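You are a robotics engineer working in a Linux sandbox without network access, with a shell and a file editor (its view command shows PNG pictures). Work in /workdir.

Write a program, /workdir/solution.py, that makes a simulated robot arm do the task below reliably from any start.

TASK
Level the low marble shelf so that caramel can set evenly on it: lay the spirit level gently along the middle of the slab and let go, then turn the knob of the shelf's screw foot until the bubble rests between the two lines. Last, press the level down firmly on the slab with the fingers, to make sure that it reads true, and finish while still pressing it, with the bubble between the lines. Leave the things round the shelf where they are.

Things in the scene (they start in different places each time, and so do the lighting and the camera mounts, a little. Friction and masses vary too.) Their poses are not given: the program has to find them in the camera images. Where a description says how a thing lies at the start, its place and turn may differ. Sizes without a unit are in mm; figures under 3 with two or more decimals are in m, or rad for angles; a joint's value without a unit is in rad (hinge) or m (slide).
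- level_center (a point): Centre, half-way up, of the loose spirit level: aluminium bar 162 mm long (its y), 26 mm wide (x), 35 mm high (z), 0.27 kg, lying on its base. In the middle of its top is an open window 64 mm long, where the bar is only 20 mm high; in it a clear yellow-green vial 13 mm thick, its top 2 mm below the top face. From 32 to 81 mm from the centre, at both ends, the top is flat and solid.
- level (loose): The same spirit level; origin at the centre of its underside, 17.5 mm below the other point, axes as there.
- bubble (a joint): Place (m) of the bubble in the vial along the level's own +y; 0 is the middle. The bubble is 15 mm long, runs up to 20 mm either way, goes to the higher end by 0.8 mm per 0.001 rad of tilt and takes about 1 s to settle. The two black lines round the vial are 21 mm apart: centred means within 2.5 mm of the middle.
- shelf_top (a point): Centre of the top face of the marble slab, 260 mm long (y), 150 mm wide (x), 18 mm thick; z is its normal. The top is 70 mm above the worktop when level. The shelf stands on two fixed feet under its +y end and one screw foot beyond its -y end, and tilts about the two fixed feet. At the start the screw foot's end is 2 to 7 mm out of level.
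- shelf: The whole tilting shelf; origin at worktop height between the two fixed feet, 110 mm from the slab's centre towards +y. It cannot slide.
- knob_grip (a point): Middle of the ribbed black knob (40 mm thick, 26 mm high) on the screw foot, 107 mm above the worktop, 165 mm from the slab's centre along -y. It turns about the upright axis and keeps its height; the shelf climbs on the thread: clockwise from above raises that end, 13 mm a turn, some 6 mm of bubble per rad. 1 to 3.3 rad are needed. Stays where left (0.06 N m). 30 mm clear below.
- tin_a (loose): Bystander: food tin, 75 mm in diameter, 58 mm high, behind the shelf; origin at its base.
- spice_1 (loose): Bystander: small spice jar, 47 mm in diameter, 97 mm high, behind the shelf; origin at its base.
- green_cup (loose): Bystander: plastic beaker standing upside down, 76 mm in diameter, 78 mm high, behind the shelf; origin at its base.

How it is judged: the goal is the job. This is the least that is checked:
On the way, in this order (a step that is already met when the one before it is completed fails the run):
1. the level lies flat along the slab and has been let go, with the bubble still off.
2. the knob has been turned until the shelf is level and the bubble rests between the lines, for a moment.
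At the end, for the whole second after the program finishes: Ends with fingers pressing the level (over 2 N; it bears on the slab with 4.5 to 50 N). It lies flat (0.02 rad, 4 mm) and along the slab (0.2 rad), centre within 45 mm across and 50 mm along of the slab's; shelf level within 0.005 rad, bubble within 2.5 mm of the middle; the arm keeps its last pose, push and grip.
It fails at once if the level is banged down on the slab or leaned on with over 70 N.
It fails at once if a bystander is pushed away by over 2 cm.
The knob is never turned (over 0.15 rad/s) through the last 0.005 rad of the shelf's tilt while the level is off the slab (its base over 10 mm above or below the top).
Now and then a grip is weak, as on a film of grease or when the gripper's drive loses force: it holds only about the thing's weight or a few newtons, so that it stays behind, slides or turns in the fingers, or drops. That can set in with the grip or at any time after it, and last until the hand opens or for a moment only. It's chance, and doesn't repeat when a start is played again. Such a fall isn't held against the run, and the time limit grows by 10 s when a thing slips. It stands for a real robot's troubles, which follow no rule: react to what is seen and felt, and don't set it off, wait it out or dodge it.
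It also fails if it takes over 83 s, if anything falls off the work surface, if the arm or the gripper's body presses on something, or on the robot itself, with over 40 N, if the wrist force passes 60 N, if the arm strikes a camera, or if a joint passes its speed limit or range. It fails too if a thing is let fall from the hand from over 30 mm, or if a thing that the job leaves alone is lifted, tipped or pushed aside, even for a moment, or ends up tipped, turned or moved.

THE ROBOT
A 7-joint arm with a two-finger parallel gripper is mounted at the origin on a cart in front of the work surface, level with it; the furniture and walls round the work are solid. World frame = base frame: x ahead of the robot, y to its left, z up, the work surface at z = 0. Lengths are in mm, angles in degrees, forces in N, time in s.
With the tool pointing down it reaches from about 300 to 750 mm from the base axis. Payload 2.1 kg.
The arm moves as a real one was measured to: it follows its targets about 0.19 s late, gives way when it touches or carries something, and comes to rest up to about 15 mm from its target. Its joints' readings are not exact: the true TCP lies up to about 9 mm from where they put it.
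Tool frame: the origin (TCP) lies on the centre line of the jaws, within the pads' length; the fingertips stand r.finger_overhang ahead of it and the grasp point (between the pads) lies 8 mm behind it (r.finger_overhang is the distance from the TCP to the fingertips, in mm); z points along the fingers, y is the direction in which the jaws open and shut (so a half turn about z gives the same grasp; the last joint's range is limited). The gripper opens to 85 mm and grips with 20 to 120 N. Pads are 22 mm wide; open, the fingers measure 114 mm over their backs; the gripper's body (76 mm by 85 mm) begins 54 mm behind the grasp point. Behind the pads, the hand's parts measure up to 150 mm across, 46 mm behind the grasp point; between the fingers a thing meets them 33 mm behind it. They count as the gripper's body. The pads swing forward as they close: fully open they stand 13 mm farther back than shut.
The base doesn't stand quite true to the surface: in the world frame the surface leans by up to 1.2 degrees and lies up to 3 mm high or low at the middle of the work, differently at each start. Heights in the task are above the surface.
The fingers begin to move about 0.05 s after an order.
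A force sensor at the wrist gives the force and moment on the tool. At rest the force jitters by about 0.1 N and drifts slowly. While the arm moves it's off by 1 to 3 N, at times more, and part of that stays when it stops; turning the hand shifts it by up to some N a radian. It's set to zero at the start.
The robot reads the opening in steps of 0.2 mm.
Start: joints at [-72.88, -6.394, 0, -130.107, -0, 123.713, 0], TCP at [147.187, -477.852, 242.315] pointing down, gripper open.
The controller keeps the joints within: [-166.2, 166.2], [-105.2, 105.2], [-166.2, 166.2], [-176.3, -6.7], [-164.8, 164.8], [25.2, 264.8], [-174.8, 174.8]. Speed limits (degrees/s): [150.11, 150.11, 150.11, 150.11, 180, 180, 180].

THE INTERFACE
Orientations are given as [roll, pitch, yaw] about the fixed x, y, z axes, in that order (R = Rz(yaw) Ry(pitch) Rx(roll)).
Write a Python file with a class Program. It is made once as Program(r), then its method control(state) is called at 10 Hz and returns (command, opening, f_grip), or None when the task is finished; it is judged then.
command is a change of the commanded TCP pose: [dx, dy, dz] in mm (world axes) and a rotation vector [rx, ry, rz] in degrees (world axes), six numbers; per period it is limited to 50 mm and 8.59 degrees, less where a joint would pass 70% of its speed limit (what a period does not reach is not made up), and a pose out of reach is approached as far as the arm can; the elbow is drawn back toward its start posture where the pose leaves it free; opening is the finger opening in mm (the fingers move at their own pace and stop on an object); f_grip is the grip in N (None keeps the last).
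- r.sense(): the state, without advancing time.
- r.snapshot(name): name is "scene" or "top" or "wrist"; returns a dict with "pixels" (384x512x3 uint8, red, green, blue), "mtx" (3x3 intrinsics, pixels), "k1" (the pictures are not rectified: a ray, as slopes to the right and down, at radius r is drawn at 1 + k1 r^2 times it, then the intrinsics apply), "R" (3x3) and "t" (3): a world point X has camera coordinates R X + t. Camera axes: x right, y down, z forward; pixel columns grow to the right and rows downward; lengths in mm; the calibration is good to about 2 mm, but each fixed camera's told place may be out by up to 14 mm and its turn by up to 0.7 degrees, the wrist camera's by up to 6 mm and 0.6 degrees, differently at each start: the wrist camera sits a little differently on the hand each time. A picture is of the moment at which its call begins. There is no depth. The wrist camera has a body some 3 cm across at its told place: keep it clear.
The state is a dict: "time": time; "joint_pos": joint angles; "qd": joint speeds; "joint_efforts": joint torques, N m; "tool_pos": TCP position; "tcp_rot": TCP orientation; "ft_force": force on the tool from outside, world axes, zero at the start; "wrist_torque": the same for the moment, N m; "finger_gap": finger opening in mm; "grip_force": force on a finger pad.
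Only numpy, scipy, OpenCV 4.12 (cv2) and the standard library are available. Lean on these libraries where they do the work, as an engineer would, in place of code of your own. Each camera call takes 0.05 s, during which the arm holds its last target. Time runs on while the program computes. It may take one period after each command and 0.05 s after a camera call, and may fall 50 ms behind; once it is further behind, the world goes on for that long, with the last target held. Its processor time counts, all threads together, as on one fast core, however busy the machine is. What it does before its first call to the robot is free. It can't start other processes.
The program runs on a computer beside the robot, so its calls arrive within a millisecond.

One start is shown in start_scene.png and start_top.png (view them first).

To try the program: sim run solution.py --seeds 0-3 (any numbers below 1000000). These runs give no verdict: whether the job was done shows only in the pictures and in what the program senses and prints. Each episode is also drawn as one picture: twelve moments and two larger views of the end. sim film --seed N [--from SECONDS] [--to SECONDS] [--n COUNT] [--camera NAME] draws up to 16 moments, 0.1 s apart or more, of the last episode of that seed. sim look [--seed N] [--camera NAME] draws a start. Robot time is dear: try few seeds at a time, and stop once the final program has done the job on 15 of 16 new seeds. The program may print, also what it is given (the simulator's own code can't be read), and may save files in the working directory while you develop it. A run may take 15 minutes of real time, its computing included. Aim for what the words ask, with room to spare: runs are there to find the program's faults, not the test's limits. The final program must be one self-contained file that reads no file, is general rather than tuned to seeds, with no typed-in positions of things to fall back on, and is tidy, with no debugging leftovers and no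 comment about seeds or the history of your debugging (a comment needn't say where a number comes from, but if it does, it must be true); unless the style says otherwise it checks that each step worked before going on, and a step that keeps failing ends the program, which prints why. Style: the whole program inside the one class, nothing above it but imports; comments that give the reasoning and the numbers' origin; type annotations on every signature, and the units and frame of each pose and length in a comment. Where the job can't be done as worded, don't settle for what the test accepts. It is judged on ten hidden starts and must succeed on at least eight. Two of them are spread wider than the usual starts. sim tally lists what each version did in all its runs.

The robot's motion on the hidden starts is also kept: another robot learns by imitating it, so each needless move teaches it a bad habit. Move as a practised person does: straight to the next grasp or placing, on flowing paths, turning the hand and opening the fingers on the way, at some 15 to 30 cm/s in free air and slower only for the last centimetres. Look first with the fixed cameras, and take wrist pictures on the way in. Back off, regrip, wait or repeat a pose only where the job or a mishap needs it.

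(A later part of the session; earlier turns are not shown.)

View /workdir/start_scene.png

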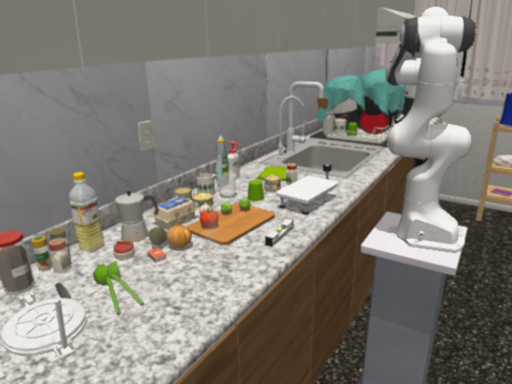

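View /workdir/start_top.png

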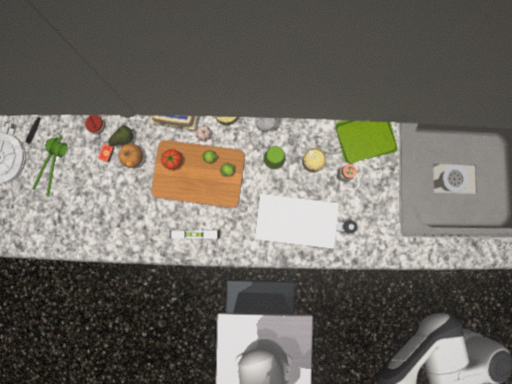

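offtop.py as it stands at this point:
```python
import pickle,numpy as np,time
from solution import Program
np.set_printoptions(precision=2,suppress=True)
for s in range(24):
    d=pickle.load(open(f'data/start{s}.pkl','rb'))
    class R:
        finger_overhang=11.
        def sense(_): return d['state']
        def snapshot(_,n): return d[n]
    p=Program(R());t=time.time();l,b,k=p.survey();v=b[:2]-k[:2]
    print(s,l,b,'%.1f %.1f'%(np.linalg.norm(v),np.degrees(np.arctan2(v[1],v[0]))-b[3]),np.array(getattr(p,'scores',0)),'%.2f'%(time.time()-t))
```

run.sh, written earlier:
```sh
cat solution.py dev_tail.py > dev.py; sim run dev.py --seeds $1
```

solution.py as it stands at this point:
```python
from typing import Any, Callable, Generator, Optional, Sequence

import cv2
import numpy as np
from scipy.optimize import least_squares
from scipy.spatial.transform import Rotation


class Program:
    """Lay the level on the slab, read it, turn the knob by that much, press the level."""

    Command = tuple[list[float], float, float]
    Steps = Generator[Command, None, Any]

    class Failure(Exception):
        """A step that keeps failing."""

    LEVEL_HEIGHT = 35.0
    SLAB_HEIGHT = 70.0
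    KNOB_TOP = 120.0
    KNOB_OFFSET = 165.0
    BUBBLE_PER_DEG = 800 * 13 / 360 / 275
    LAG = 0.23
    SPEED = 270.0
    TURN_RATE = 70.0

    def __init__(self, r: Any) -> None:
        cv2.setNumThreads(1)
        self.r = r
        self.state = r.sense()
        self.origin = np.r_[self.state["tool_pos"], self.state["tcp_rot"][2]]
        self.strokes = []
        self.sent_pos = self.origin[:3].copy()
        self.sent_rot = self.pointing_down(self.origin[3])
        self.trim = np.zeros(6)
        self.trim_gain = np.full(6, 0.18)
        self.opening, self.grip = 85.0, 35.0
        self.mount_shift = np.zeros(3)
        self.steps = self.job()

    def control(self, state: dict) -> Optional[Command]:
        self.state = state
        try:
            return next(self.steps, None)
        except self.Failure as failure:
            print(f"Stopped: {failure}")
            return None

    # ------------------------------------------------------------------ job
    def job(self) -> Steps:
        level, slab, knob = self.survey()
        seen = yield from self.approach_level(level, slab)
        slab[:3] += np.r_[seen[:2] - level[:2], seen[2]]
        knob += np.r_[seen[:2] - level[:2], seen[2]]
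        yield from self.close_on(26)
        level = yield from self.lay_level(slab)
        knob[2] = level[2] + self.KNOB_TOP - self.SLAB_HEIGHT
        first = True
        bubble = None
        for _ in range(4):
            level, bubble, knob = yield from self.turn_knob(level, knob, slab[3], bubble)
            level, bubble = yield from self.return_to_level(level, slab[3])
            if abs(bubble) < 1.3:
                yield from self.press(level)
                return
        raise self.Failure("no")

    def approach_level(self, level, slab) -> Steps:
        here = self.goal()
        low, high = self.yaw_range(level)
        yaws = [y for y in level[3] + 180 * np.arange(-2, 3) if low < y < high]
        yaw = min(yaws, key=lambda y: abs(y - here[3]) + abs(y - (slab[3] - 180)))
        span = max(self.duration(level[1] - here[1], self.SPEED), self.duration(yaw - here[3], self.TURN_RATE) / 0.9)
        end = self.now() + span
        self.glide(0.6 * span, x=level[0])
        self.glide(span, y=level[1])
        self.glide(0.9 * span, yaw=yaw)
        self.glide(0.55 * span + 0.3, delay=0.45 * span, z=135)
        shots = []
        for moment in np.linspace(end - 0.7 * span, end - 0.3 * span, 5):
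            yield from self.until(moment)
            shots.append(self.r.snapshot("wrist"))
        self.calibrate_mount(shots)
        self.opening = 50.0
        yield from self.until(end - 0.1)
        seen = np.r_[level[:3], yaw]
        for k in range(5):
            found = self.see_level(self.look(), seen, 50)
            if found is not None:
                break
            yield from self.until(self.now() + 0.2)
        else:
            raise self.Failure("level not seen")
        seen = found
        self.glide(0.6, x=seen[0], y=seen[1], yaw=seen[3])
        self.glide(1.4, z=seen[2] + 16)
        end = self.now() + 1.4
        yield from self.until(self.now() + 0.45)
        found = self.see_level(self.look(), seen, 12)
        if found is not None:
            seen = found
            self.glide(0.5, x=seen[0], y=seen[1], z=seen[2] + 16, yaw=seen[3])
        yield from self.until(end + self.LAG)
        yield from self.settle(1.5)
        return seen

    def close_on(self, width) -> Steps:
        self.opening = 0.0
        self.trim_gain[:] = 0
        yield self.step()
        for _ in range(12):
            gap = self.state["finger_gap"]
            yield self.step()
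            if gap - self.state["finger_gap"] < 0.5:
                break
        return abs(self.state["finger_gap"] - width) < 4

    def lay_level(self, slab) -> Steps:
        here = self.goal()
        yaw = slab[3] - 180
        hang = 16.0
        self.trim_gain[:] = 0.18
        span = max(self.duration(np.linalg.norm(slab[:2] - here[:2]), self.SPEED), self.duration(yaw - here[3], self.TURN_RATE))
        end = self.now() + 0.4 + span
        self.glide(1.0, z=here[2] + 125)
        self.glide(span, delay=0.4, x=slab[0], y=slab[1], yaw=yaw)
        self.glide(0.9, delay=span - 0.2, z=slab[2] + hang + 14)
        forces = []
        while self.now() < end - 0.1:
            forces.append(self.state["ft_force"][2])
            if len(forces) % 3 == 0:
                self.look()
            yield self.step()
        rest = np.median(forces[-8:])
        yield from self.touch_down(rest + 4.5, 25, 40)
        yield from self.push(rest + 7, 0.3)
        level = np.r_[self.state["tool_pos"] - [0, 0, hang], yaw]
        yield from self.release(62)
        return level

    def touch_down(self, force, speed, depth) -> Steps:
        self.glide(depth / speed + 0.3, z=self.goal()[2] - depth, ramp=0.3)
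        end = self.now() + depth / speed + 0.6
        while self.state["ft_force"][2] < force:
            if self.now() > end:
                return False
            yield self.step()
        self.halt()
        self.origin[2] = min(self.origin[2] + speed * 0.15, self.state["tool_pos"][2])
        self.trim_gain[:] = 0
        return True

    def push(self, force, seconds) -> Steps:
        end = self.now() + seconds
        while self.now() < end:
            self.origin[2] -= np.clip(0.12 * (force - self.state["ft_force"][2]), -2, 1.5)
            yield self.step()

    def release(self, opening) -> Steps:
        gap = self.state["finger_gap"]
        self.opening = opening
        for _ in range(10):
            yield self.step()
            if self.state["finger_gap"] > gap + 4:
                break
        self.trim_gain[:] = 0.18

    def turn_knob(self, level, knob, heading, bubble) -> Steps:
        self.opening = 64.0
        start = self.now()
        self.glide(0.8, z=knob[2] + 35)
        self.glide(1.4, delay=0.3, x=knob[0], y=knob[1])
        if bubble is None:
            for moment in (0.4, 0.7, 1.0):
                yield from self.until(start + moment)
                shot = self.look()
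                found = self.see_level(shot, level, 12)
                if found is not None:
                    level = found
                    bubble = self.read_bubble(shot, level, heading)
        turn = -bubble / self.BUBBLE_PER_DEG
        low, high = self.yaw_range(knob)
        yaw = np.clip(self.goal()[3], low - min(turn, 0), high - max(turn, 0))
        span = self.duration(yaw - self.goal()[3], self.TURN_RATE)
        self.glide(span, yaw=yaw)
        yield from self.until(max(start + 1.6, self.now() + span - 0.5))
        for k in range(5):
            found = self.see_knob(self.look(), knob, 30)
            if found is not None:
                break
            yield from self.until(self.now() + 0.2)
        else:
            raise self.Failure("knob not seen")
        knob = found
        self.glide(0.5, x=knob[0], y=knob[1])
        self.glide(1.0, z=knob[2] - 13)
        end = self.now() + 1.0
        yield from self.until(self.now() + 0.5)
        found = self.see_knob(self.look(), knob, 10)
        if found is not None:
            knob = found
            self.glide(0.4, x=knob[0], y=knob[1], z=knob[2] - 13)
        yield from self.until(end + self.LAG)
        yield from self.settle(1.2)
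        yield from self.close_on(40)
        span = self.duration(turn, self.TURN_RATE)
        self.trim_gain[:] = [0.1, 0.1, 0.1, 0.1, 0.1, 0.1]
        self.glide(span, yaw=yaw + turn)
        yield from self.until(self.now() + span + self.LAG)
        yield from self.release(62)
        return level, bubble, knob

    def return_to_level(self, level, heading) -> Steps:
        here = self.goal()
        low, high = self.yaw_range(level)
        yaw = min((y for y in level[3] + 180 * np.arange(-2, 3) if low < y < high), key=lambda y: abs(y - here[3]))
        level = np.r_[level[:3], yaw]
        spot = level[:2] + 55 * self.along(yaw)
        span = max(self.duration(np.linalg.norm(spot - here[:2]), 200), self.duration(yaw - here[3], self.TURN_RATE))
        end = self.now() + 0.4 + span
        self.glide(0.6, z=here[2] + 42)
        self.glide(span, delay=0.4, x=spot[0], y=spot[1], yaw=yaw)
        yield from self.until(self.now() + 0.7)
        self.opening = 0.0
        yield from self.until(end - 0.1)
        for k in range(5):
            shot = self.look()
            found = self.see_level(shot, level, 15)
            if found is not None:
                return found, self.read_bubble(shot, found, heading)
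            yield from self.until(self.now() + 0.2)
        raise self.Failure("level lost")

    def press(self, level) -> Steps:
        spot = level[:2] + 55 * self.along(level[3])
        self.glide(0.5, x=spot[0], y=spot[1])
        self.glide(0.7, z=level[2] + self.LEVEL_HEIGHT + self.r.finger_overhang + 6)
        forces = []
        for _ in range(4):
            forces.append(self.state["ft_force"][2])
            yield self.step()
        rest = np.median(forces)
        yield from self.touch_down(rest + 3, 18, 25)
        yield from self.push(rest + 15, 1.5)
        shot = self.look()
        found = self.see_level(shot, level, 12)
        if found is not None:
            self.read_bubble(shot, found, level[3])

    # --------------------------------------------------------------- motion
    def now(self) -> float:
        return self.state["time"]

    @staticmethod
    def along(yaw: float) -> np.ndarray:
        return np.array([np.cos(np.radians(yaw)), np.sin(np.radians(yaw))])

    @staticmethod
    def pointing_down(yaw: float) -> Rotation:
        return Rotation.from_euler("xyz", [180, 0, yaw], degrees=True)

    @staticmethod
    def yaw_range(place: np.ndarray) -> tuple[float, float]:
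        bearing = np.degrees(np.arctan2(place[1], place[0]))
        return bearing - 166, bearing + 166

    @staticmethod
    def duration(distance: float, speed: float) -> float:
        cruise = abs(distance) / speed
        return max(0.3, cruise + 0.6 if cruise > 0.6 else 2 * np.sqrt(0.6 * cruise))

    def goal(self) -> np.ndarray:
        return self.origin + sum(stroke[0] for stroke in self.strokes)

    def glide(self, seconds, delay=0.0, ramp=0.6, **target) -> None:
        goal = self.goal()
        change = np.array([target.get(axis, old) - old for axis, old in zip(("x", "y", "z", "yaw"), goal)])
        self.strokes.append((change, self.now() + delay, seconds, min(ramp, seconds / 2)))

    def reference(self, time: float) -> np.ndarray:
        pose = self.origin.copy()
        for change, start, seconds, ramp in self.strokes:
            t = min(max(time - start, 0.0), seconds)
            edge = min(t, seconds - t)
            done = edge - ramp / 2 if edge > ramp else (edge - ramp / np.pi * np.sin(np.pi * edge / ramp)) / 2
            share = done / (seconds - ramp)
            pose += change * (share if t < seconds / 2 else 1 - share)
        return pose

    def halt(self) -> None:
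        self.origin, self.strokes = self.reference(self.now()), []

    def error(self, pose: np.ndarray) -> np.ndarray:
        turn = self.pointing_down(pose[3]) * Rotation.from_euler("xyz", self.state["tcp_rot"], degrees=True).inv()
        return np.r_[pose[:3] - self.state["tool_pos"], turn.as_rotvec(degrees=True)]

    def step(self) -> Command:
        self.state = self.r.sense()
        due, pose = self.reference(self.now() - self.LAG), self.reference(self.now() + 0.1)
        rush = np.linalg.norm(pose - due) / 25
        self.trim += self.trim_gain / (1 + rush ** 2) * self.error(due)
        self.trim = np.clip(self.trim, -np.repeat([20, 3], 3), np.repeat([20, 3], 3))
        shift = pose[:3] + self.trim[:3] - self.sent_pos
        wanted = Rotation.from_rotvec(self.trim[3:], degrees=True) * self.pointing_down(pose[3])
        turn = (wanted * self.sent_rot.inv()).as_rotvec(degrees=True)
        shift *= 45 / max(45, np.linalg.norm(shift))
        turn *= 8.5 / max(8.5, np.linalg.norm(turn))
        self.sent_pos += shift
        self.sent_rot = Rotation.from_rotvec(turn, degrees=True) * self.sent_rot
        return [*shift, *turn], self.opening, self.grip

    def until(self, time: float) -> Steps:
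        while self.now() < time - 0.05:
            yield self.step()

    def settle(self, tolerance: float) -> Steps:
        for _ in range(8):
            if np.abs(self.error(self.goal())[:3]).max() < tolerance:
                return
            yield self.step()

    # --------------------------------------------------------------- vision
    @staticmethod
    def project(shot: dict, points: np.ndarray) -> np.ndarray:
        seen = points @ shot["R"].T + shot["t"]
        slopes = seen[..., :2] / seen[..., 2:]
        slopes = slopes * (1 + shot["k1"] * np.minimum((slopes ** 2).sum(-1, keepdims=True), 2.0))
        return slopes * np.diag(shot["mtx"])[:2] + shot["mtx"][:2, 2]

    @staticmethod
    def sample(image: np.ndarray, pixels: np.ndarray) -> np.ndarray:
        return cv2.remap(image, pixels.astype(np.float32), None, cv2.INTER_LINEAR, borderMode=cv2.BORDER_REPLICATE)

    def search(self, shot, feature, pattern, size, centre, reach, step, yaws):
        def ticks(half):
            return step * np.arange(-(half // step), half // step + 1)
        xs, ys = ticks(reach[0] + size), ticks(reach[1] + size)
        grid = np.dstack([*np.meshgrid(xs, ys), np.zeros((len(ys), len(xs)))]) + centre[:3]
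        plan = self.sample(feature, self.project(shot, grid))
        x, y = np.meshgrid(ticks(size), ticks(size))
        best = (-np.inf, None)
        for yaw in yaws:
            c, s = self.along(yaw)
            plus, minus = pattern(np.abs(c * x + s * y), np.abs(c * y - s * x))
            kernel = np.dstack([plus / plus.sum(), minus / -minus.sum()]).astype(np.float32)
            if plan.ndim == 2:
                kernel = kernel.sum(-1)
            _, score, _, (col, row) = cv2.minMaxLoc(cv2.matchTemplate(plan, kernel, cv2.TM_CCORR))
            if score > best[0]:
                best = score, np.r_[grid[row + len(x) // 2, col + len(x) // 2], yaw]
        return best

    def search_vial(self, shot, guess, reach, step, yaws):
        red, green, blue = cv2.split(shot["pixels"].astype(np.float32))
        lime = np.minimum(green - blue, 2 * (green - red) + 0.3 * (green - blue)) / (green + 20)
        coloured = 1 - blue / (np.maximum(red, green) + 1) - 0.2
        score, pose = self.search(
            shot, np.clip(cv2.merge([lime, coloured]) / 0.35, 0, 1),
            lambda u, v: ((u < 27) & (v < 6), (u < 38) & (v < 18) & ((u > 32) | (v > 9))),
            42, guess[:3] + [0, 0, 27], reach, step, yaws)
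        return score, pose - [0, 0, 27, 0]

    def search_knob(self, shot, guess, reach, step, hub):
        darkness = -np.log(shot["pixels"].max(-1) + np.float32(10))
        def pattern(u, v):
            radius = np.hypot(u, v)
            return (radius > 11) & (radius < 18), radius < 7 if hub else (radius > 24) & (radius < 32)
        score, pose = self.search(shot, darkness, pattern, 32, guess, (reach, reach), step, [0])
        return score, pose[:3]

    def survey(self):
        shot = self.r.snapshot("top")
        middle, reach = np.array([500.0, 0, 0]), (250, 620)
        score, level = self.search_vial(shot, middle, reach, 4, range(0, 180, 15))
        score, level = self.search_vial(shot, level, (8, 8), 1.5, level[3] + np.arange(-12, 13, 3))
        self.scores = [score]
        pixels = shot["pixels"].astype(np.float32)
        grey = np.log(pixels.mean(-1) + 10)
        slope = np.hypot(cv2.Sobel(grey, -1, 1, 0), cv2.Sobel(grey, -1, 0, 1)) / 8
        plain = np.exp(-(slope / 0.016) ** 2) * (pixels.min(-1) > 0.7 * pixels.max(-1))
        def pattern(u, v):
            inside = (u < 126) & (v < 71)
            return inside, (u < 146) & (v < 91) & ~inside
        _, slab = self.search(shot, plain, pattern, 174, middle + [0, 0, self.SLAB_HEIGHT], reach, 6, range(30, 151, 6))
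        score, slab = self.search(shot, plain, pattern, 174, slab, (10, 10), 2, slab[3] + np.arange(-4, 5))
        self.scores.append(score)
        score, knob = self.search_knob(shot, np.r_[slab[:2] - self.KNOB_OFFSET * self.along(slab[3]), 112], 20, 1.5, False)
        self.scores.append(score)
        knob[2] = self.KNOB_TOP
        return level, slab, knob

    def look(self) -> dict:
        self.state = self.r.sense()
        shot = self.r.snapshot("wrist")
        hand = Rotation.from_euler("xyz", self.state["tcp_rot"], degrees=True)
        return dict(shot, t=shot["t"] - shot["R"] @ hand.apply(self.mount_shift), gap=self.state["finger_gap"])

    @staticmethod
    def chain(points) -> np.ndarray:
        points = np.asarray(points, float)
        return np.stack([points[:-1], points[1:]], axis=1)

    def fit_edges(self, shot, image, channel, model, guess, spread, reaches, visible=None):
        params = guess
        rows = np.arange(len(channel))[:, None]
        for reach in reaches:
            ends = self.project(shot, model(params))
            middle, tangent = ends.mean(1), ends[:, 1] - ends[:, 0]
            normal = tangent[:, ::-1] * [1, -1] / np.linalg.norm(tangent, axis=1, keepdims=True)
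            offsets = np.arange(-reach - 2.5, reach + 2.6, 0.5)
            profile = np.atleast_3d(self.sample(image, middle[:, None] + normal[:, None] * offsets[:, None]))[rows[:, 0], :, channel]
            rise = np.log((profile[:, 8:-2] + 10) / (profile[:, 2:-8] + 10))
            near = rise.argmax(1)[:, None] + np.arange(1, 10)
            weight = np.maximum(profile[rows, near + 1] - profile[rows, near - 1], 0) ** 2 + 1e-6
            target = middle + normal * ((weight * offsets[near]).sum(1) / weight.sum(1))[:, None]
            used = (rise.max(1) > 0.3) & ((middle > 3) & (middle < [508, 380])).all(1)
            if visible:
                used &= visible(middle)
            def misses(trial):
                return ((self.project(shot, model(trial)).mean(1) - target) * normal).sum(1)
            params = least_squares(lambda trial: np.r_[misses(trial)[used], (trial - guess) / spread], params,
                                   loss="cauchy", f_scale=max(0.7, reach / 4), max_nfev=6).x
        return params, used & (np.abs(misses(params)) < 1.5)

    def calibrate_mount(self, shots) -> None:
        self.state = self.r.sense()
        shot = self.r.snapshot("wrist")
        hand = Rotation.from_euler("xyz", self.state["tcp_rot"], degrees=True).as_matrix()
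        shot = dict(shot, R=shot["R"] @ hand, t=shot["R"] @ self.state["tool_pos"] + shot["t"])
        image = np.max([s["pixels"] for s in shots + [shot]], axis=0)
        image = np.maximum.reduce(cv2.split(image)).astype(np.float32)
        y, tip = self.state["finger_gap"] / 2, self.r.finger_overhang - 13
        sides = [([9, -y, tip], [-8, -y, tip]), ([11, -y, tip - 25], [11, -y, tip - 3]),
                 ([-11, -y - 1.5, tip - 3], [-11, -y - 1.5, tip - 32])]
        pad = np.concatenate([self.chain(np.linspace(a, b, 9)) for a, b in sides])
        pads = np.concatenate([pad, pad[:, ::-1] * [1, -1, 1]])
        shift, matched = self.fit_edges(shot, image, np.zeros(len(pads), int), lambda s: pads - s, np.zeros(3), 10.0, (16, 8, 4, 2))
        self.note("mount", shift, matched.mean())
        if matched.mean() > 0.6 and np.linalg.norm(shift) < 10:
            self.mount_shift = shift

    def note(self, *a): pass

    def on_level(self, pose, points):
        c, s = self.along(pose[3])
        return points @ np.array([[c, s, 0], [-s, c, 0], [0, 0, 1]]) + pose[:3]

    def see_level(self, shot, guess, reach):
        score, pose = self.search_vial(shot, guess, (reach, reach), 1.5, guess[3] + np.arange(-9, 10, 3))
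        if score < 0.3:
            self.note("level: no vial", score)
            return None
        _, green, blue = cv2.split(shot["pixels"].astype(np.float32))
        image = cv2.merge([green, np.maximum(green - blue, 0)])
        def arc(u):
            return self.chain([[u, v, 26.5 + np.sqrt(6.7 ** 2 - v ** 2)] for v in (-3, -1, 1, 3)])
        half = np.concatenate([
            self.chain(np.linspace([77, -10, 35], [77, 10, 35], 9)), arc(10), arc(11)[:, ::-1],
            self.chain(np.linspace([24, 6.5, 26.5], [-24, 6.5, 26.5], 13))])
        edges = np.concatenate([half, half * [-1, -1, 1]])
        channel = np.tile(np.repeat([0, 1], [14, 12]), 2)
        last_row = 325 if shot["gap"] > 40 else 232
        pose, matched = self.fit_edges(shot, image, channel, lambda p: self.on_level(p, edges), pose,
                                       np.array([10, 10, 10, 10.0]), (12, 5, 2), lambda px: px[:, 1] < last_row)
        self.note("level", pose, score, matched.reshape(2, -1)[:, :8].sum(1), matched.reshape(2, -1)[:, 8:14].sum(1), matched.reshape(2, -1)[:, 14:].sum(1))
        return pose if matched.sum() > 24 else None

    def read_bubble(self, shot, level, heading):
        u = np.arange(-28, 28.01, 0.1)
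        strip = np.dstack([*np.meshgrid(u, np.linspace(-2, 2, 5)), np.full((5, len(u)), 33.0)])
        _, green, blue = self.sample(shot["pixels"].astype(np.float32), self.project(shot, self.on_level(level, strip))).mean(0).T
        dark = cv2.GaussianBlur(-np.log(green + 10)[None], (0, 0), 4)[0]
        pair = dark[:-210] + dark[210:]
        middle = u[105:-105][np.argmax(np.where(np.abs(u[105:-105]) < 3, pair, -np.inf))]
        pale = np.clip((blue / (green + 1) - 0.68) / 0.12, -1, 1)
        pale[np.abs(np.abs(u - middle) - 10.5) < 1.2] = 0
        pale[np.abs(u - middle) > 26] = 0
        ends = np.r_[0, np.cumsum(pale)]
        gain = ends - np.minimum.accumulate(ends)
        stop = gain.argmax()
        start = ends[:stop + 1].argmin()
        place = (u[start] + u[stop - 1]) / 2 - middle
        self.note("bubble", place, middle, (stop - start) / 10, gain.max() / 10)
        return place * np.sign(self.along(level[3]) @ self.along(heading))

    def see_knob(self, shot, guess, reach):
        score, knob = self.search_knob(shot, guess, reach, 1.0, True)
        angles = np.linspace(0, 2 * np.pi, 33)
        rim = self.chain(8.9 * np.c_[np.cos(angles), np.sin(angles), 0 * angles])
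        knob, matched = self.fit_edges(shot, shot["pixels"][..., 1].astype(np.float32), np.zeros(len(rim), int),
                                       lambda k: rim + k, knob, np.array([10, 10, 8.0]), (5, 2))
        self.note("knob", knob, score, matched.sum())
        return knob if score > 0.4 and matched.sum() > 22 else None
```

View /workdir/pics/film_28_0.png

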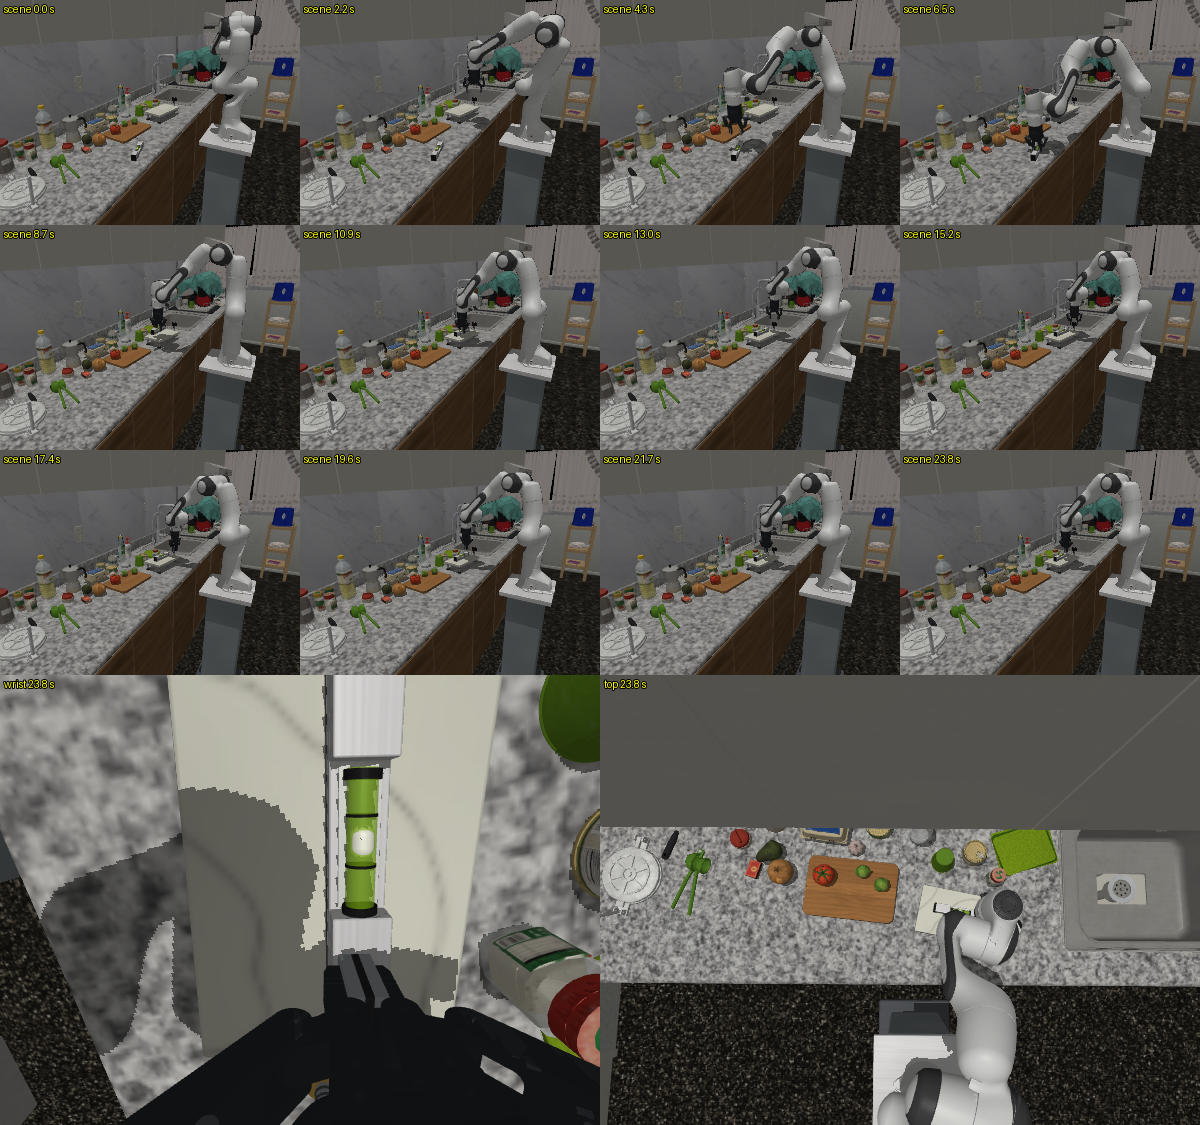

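```bash
cd /workdir; python3 - <<'E'
s=open('solution.py').read()
def rep(a,b,n=1):
    global s
    assert s.count(a)>=1,a
    s=s.replace(a,b)
rep("shot, np.clip(cv2.merge([lime, coloured]) / 0.35, 0, 1),","shot, np.clip(cv2.merge([lime, coloured]) / 0.35, 0, 1) * np.float32([1, 2]),")
rep("(v < 6), (u < 38) & (v < 18) & ((u > 32) | (v > 9))","(v < 5), (u < 38) & (v < 19) & ((u > 32) | (v > 10))")
rep("8.9 * np","8.4 * np")
rep("self.trim_gain = np.full(6, 0.18)","self.servo = np.ones(6)\n        self.last_error = np.zeros(6)")
rep("self.trim_gain[:] = 0.18","self.servo[:] = 1")
rep("""        self.trim_gain[:] = 0
        return True""","""        self.servo[2] = 0
        return True""")
rep("self.trim_gain[:] = 0\n","self.servo[:] = 0\n")
rep("        self.trim_gain[:] = [0.1, 0.1, 0.1, 0.1, 0.1, 0.1]\n","        self.servo[3:] = 1\n")
rep("""        self.trim += self.trim_gain / (1 + rush ** 2) * self.error(due)
""","""        error = self.error(due) / (1 + rush ** 2)
        self.trim += self.servo * (0.22 * error + 0.5 * (error - self.last_error))
        self.last_error = error
""")
rep("np.linalg.norm(pose - due) / 25","np.linalg.norm(pose[:3] - due[:3]) / 40")
rep("np.clip(0.12 * (force - self.state[\"ft_force\"][2]), -2, 1.5)","np.clip(0.35 * (force - self.state[\"ft_force\"][2]), -3, 3)")
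rep("""        gap = self.state["finger_gap"]
        self.opening = opening
        for _ in range(10):
            yield self.step()
            if self.state["finger_gap"] > gap + 4:
                break
        self.servo[:] = 1
""","""        self.halt()
        self.origin[:3] = self.state["tool_pos"]
        self.last_error[:3] = 0
        self.opening = opening
        yield self.step()
        self.servo[:] = 1
""")
rep("yield from self.release(62)\n        return level, bubble","yield from self.release(70)\n        return level, bubble")
rep("""        _, green, blue = cv2.split(shot["pixels"].astype(np.float32))
        image =""","""        pose[:2] += self.find_lines(shot, pose, 12) * self.along(pose[3])
        _, green, blue = cv2.split(shot["pixels"].astype(np.float32))
        image =""")
a=s.index("    def read_bubble");b=s.index("        pale = np.clip")
s=s[:a]+'''    def scan_vial(self, shot, level, u):
        strip = np.dstack([*np.meshgrid(u, np.linspace(-2, 2, 5)), np.full((5, len(u)), 33.0)])
        return self.sample(shot["pixels"].astype(np.float32), self.project(shot, self.on_level(level, strip))).mean(0).T

    def find_lines(self, shot, level, reach):
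        u = np.arange(-10 * (reach + 14), 10 * (reach + 14) + 1) / 10
        light = np.log(self.scan_vial(shot, level, u)[1] + 10)
        light = cv2.GaussianBlur(light[None], (0, 0), 4)[0]
        dip = np.minimum(light[:-40], light[40:]) - light[20:-20]
        dip = cv2.GaussianBlur(np.maximum(dip, 0)[None], (0, 0), 5)[0]
        pair = np.sqrt(dip[:-210] * dip[210:])
        return u[125 + pair.argmax()]

    def read_bubble(self, shot, level, heading):
        u = np.arange(-28, 28.01, 0.1)
        _, green, blue = self.scan_vial(shot, level, u)
        middle = self.find_lines(shot, level, 2)
'''+s[b:]
open('solution.py','w').write(s)
E
python3 offtop.py | cut -c1-140 | awk '{print}' ; bash run.sh 1-6
```

```text
0 [420.  453.5   0.  105. ] [ 536. -110.   70.   79.] 165.6 -1.0 [0.78 0.73 1.09] 0.62
1 [388.  298.5   0.   78. ] [464. -78.  70.  90.] 163.5 1.1 [0.79 0.86 1.05] 0.59
2 [410.5 269.5   0.  123. ] [ 480. -170.   70.   95.] 166.6 0.5 [0.76 0.82 1.03] 0.63
3 [382.5 255.    0.  123. ] [ 502. -212.   70.   92.] 163.5 -0.5 [0.72 0.87 0.74] 0.66
4 [425.5 380.    0.   27. ] [ 424. -114.   70.   80.] 160.3 0.2 [0.8  0.85 1.04] 0.75
5 [384.  334.5   0.   75. ] [418. -60.  70.  84.] 161.7 0.9 [0.76 0.86 0.8 ] 0.61
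6 [398.5 270.5   0.   42. ] [ 470. -138.   70.   87.] 164.9 1.0 [0.73 0.87 0.65] 0.72
7 [412.  317.5   0.  156. ] [ 442. -178.   70.   96.] 161.9 -0.4 [0.79 0.87 0.92] 0.61
8 [414.5 237.5   0.  123. ] [436. -98.  70.  96.] 163.7 0.6 [0.76 0.86 0.92] 0.79
9 [500.  349.5   0.   84. ] [506. -68.  70.  96.] 165.2 0.5 [0.75 0.85 0.95] 0.74
10 [385.5 250.5   0.  129. ] [ 428. -184.   70.   82.] 165.0 0.0 [0.66 0.81 0.8 ] 0.64
11 [386.5 384.    0.   63. ] [ 428. -122.   70.   90.] 165.0 -0.5 [0.79 0.76 1.09] 0.67
12 [376. 387.   0. 102.] [492. -82.  70.  93.] 161.9 -0.5 [0.78 0.88 0.85] 0.62
13 [476. 360.   0.  75.] [570. -74.  70.  84.] 165.0 -0.0 [0.75 0.84 0.61] 0.62
14 [378.5 421.5   0.  102. ] [412. -70.  70.  79.] 163.0 0.9 [0.74 0.81 0.57] 0.61
15 [413.5 262.5   0.   45. ] [442. -66.  70. 101.] 165.0 0.0 [0.69 0.8  0.55] 0.61
16 [394.5 278.5   0.   87. ] [ 516. -124.   70.   87.] 163.6 -0.6 [0.79 0.89 0.85] 0.60
17 [369.5 244.    0.   63. ] [ 466. -100.   70.   88.] 160.6 -1.1 [0.76 0.73 0.73] 0.60
18 [408.  325.5   0.   45. ] [450. -44.  70.  81.] 163.8 -0.6 [0.74 0.78 0.96] 0.64
19 [418.5 430.5   0.   54. ] [518. -60.  70.  80.] 163.5 -0.1 [0.75 0.84 0.84] 0.61
20 [378.5 225.5   0.  111. ] [ 584. -258.   70.   93.] 168.0 -0.1 [0.91 0.76 0.62] 0.62
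21 [421.5 430.5   0.  168. ] [ 538. -224.   70.   80.] 164.7 0.5 [0.74 0.87 0.87] 0.65
22 [390.5 384.    0.  135. ] [ 408. -158.   70.   86.] 163.4 0.5 [0.77 0.87 0.88] 0.62
23 [418.5 301.5   0.  138. ] [ 550. -240.   70.   88.] 166.5 0.5 [0.78 0.79 0.98] 0.58
seed 1: ran (22.88 s, 0.13 s of it while the program computed)
  peaks (forces smoothed over 0.04 s; joint_speed as a share of its limit): {'wrist_N': 15.22, 'joint_speed': 0.4}
  printed:
    2.43 mount [-2.69 -3.34 -0.11] 0.96
    3.38 level [403.44 275.45   1.45 -99.22] 0.82 [8 8] [6 6] [11 11]
    3.83 level [402.99 275.6    0.69 -99.35] 0.80 [8 8] [6 6] [11 11]
    9.93 level [ 482.21 -101.82   67.2   -89.88] 0.84 [0 8] [6 6] [12 12]
    9.93 bubble -17.35 0.00 9.80 9.74
    10.18 level [ 482.19 -102.54   66.88  -89.97] 0.83 [0 8] [6 6] [12 11]
    10.18 bubble -18.10 0.00 9.90 9.73
    10.53 level [ 481.49 -103.16   66.05  -90.06] 0.83 [8 8] [6 6] [11 11]
    10.53 bubble -18.15 0.00 9.80 9.62
    11.58 knob [ 475.35 -268.66  121.57] 0.92 32
    12.03 knob [ 475.5  -268.44  121.08] 0.86 32
    18.98 level [ 480.9  -100.53   65.41  -89.88] 0.81 [0 0] [6 6] [12 12]
    18.98 bubble 1.10 0.00 10.10 9.89
    21.53 level [485.16 -99.86  67.74 -87.72] 0.81 [0 0] [6 6] [12 12]
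    21.53 bubble 1.00 -0.10 9.90 9.77
    id 44310 F [-2.41  0.34 15.08] tcp [ 483.48 -156.22  116.53]
seed 2: ran (29.52 s, 0.32 s of it while the program computed)
  peaks (forces smoothed over 0.04 s; joint_speed as a share of its limit): {'wrist_N': 15.99, 'joint_speed': 0.38}
  printed:
    2.42 mount [-5.15  1.31 -0.91] 0.98
    3.27 level [408.53 258.82  -0.85 -56.29] 0.85 [8 8] [6 6] [12 12]
    3.72 level [408.07 258.35  -2.17 -56.24] 0.83 [8 8] [6 6] [11 11]
    10.52 level [ 479.43 -179.5    59.89  -85.3 ] 0.84 [0 8] [0 0] [12 12]
    10.52 bubble -11.65 -0.50 10.20 7.64
    10.77 level [ 479.25 -180.52   61.27  -85.25] 0.86 [0 8] [6 6] [12 11]
    10.77 bubble -16.55 0.00 9.60 9.53
    11.12 level [ 478.78 -181.35   60.28  -85.38] 0.87 [8 8] [6 6] [12 12]
    11.12 bubble -18.10 0.20 10.70 10.36
    12.07 knob [ 483.92 -345.62  112.73] 1.32 32
    12.52 knob [ 483.16 -345.29  113.33] 1.39 32
    19.67 level [ 478.45 -178.62   59.05  -85.13] 0.83 [0 0] [6 6] [12 12]
    19.67 bubble 2.15 0.00 10.40 10.22
    21.22 knob [ 483.93 -344.45  115.1 ] 1.41 32
    21.67 knob [ 483.81 -344.98  113.53] 1.43 32
    25.52 level [ 478.71 -178.57   58.84  -85.44] 0.84 [0 0] [6 6] [12 12]
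    25.52 bubble -0.05 0.00 10.40 10.21
    28.17 level [ 482.29 -180.37   60.78  -84.16] 0.84 [0 0] [6 6] [12 12]
    28.17 bubble -0.55 0.00 10.20 10.00
    id 40837 F [-2.08  1.78 15.57] tcp [ 485.22 -233.61  109.78]
seed 3: ran (28.92 s, 0.38 s of it while the program computed)
  peaks (forces smoothed over 0.04 s; joint_speed as a share of its limit): {'wrist_N': 15.04, 'joint_speed': 0.38}
  printed:
    2.33 mount [0.01 0.82 1.68] 0.98
    3.17 level [388.84 262.52  -6.52 -55.23] 0.86 [8 8] [6 6] [11 12]
    3.62 level [388.52 263.29  -6.52 -55.34] 0.83 [8 8] [6 6] [11 11]
    10.07 level [ 510.3  -201.3    61.57  -88.1 ] 0.80 [0 8] [6 0] [12 11]
    10.07 bubble -12.55 1.00 9.80 7.26
    10.32 level [ 510.1  -202.07   61.07  -88.13] 0.82 [0 8] [6 0] [12 11]
    10.32 bubble -13.45 0.60 9.80 7.27
    10.68 level [ 509.23 -202.84   60.09  -88.35] 0.87 [8 8] [6 0] [12 12]
    10.68 bubble -13.50 0.60 9.70 7.09
    11.22 knob [ 502.78 -371.42  116.2 ] 1.18 32
    11.68 knob [ 502.48 -372.02  115.17] 1.16 32
    18.43 level [ 508.88 -200.64   59.69  -88.24] 0.85 [0 0] [6 6] [12 12]
    18.43 bubble 2.45 0.00 9.80 9.62
    19.98 knob [ 502.68 -371.11  116.  ] 1.18 32
    20.43 knob [ 502.58 -371.77  114.79] 1.17 32
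    25.07 level [ 509.11 -201.06   59.49  -88.16] 0.83 [0 0] [6 6] [12 12]
    25.07 bubble -0.05 0.00 9.80 9.67
    27.52 level [ 512.89 -202.08   60.92  -86.92] 0.84 [0 0] [6 6] [12 12]
    27.52 bubble -0.15 0.00 9.80 9.68
    id 39959 F [-2.14  1.48 14.11] tcp [ 512.61 -256.57  109.41]
seed 4: ran (12.73 s, 0.23 s of it while the program computed)
  peaks (forces smoothed over 0.04 s; joint_speed as a share of its limit): {'wrist_N': 14.41, 'joint_speed': 0.26}
  printed:
    2.68 mount [ 0.95  0.69 -5.59] 0.96
    3.63 level [438.38 373.18  -0.09  27.46] 0.78 [8 8] [6 6] [12 11]
    4.13 level [437.87 372.96  -0.36  27.45] 0.81 [8 8] [6 6] [12 11]
    10.78 level: no vial 0.14
    11.03 level: no vial 0.13
    11.38 level: no vial 0.09
    Traceback (most recent call last):
      File "/workdir/dev.py", line 527, in control
        try: c=super().control(st)
               ~~~~~~~~~~~~~~~^^^^
      File "/workdir/dev.py", line 45, in control
        return next(self.steps, None)
      File "/workdir/dev.py", line 62, in job
        level, bubble, knob = yield from self.turn_knob(level, knob, slab[3], bubble)
                              ^^^^^^^^^^^^^^^^^^^^^^^^^^^^^^^^^^^^^^^^^^^^^^^^^^^^^^^
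      File "/workdir/dev.py", line 181, in turn_knob
        turn = -bubble / self.BUBBLE_PER_DEG
               ^^^^^^^
    TypeError: bad operand type for unary -: 'NoneType'
    
    id 44017 F [-1.77  1.91  0.29] tcp [ 435.92 -158.    152.68]
seed 5: ran (31.78 s, 0.08 s of it while the program computed)
  peaks (forces smoothed over 0.04 s; joint_speed as a share of its limit): {'wrist_N': 16.36, 'joint_speed': 0.42}
  printed:
    2.58 mount [ 3.44  1.99 -3.24] 0.96
    3.53 level [ 389.67  331.17    0.37 -103.35] 0.83 [8 8] [6 6] [12 11]
    3.98 level [ 388.82  331.13    0.01 -103.2 ] 0.82 [8 8] [6 6] [12 11]
    10.38 level [425.48 -66.3   62.55 -96.41] 0.80 [0 8] [6 6] [12 11]
    10.38 bubble -20.40 -0.10 15.10 10.50
    10.63 level [425.54 -66.85  62.22 -96.31] 0.80 [0 8] [6 6] [12 11]
    10.63 bubble -21.10 0.00 13.90 11.75
    10.98 level [425.45 -66.87  60.9  -96.3 ] 0.83 [8 8] [6 6] [12 11]
    10.98 bubble -21.45 0.60 14.40 10.05
    12.63 knob [ 407.5  -232.36  112.58] 1.22 32
    13.08 knob [ 407.27 -232.02  112.78] 1.18 32
    21.13 level [425.33 -64.57  61.49 -96.26] 0.80 [0 0] [6 6] [12 12]
    21.13 bubble 3.60 0.10 10.10 9.89
    22.68 knob [ 407.18 -232.04  114.44] 1.26 32
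    23.13 knob [ 406.97 -232.33  113.55] 1.30 32
    27.98 level [425.67 -64.88  61.41 -96.49] 0.80 [0 0] [6 6] [12 12]
    27.98 bubble 0.20 0.00 10.10 9.94
    30.43 level [428.39 -65.38  63.49 -94.81] 0.82 [0 0] [6 6] [12 12]
    30.43 bubble 0.00 -0.10 9.90 9.73
    id 40139 F [-2.55  1.37 15.73] tcp [ 421.31 -119.28  111.2 ]
seed 6: ran (22.41 s, 0.11 s of it while the program computed)
  peaks (forces smoothed over 0.04 s; joint_speed as a share of its limit): {'wrist_N': 15.46, 'joint_speed': 0.4}
  printed:
    2.41 mount [-0.41  2.46  3.57] 1.00
    3.26 level [408.7  273.67   2.95  40.92] 0.84 [8 8] [6 6] [12 11]
    3.71 level [408.32 273.79   2.74  40.99] 0.84 [8 8] [6 6] [12 11]
    10.76 level [ 482.41 -131.37   69.38  -93.25] 0.85 [0 8] [6 0] [12 11]
    10.76 bubble -12.15 2.10 9.80 7.27
    11.01 level [ 482.3  -131.98   69.28  -93.4 ] 0.87 [0 8] [6 0] [12 11]
    11.01 bubble -10.50 -0.70 9.70 7.23
    11.36 level [ 481.55 -132.88   68.01  -93.42] 0.85 [8 0] [6 0] [12 12]
    11.36 bubble -12.50 0.20 10.10 7.58
    11.91 knob [ 460.72 -302.22  123.79] 1.44 32
    12.36 knob [ 460.09 -302.35  123.5 ] 1.53 32
    18.51 level [ 481.34 -130.82   66.33  -93.35] 0.82 [0 0] [6 6] [12 12]
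    18.51 bubble 0.85 0.00 10.40 10.21
    21.06 level [ 486.4  -130.57   69.22  -91.75] 0.81 [0 0] [6 6] [12 12]
    21.06 bubble 0.75 -0.10 10.20 10.02
    id 42538 F [-1.94  0.61 15.45] tcp [ 480.88 -186.37  117.75]
seed 1 drawn, picture: /workdir/pics/film_34_1.png
seed 2 drawn, picture: /workdir/pics/film_34_2.png
seed 3 drawn, picture: /workdir/pics/film_34_3.png
seed 4 drawn, picture: /workdir/pics/film_34_4.png
seed 5 drawn, picture: /workdir/pics/film_34_5.png
seed 6 drawn, picture: /workdir/pics/film_34_6.png
6 run
```

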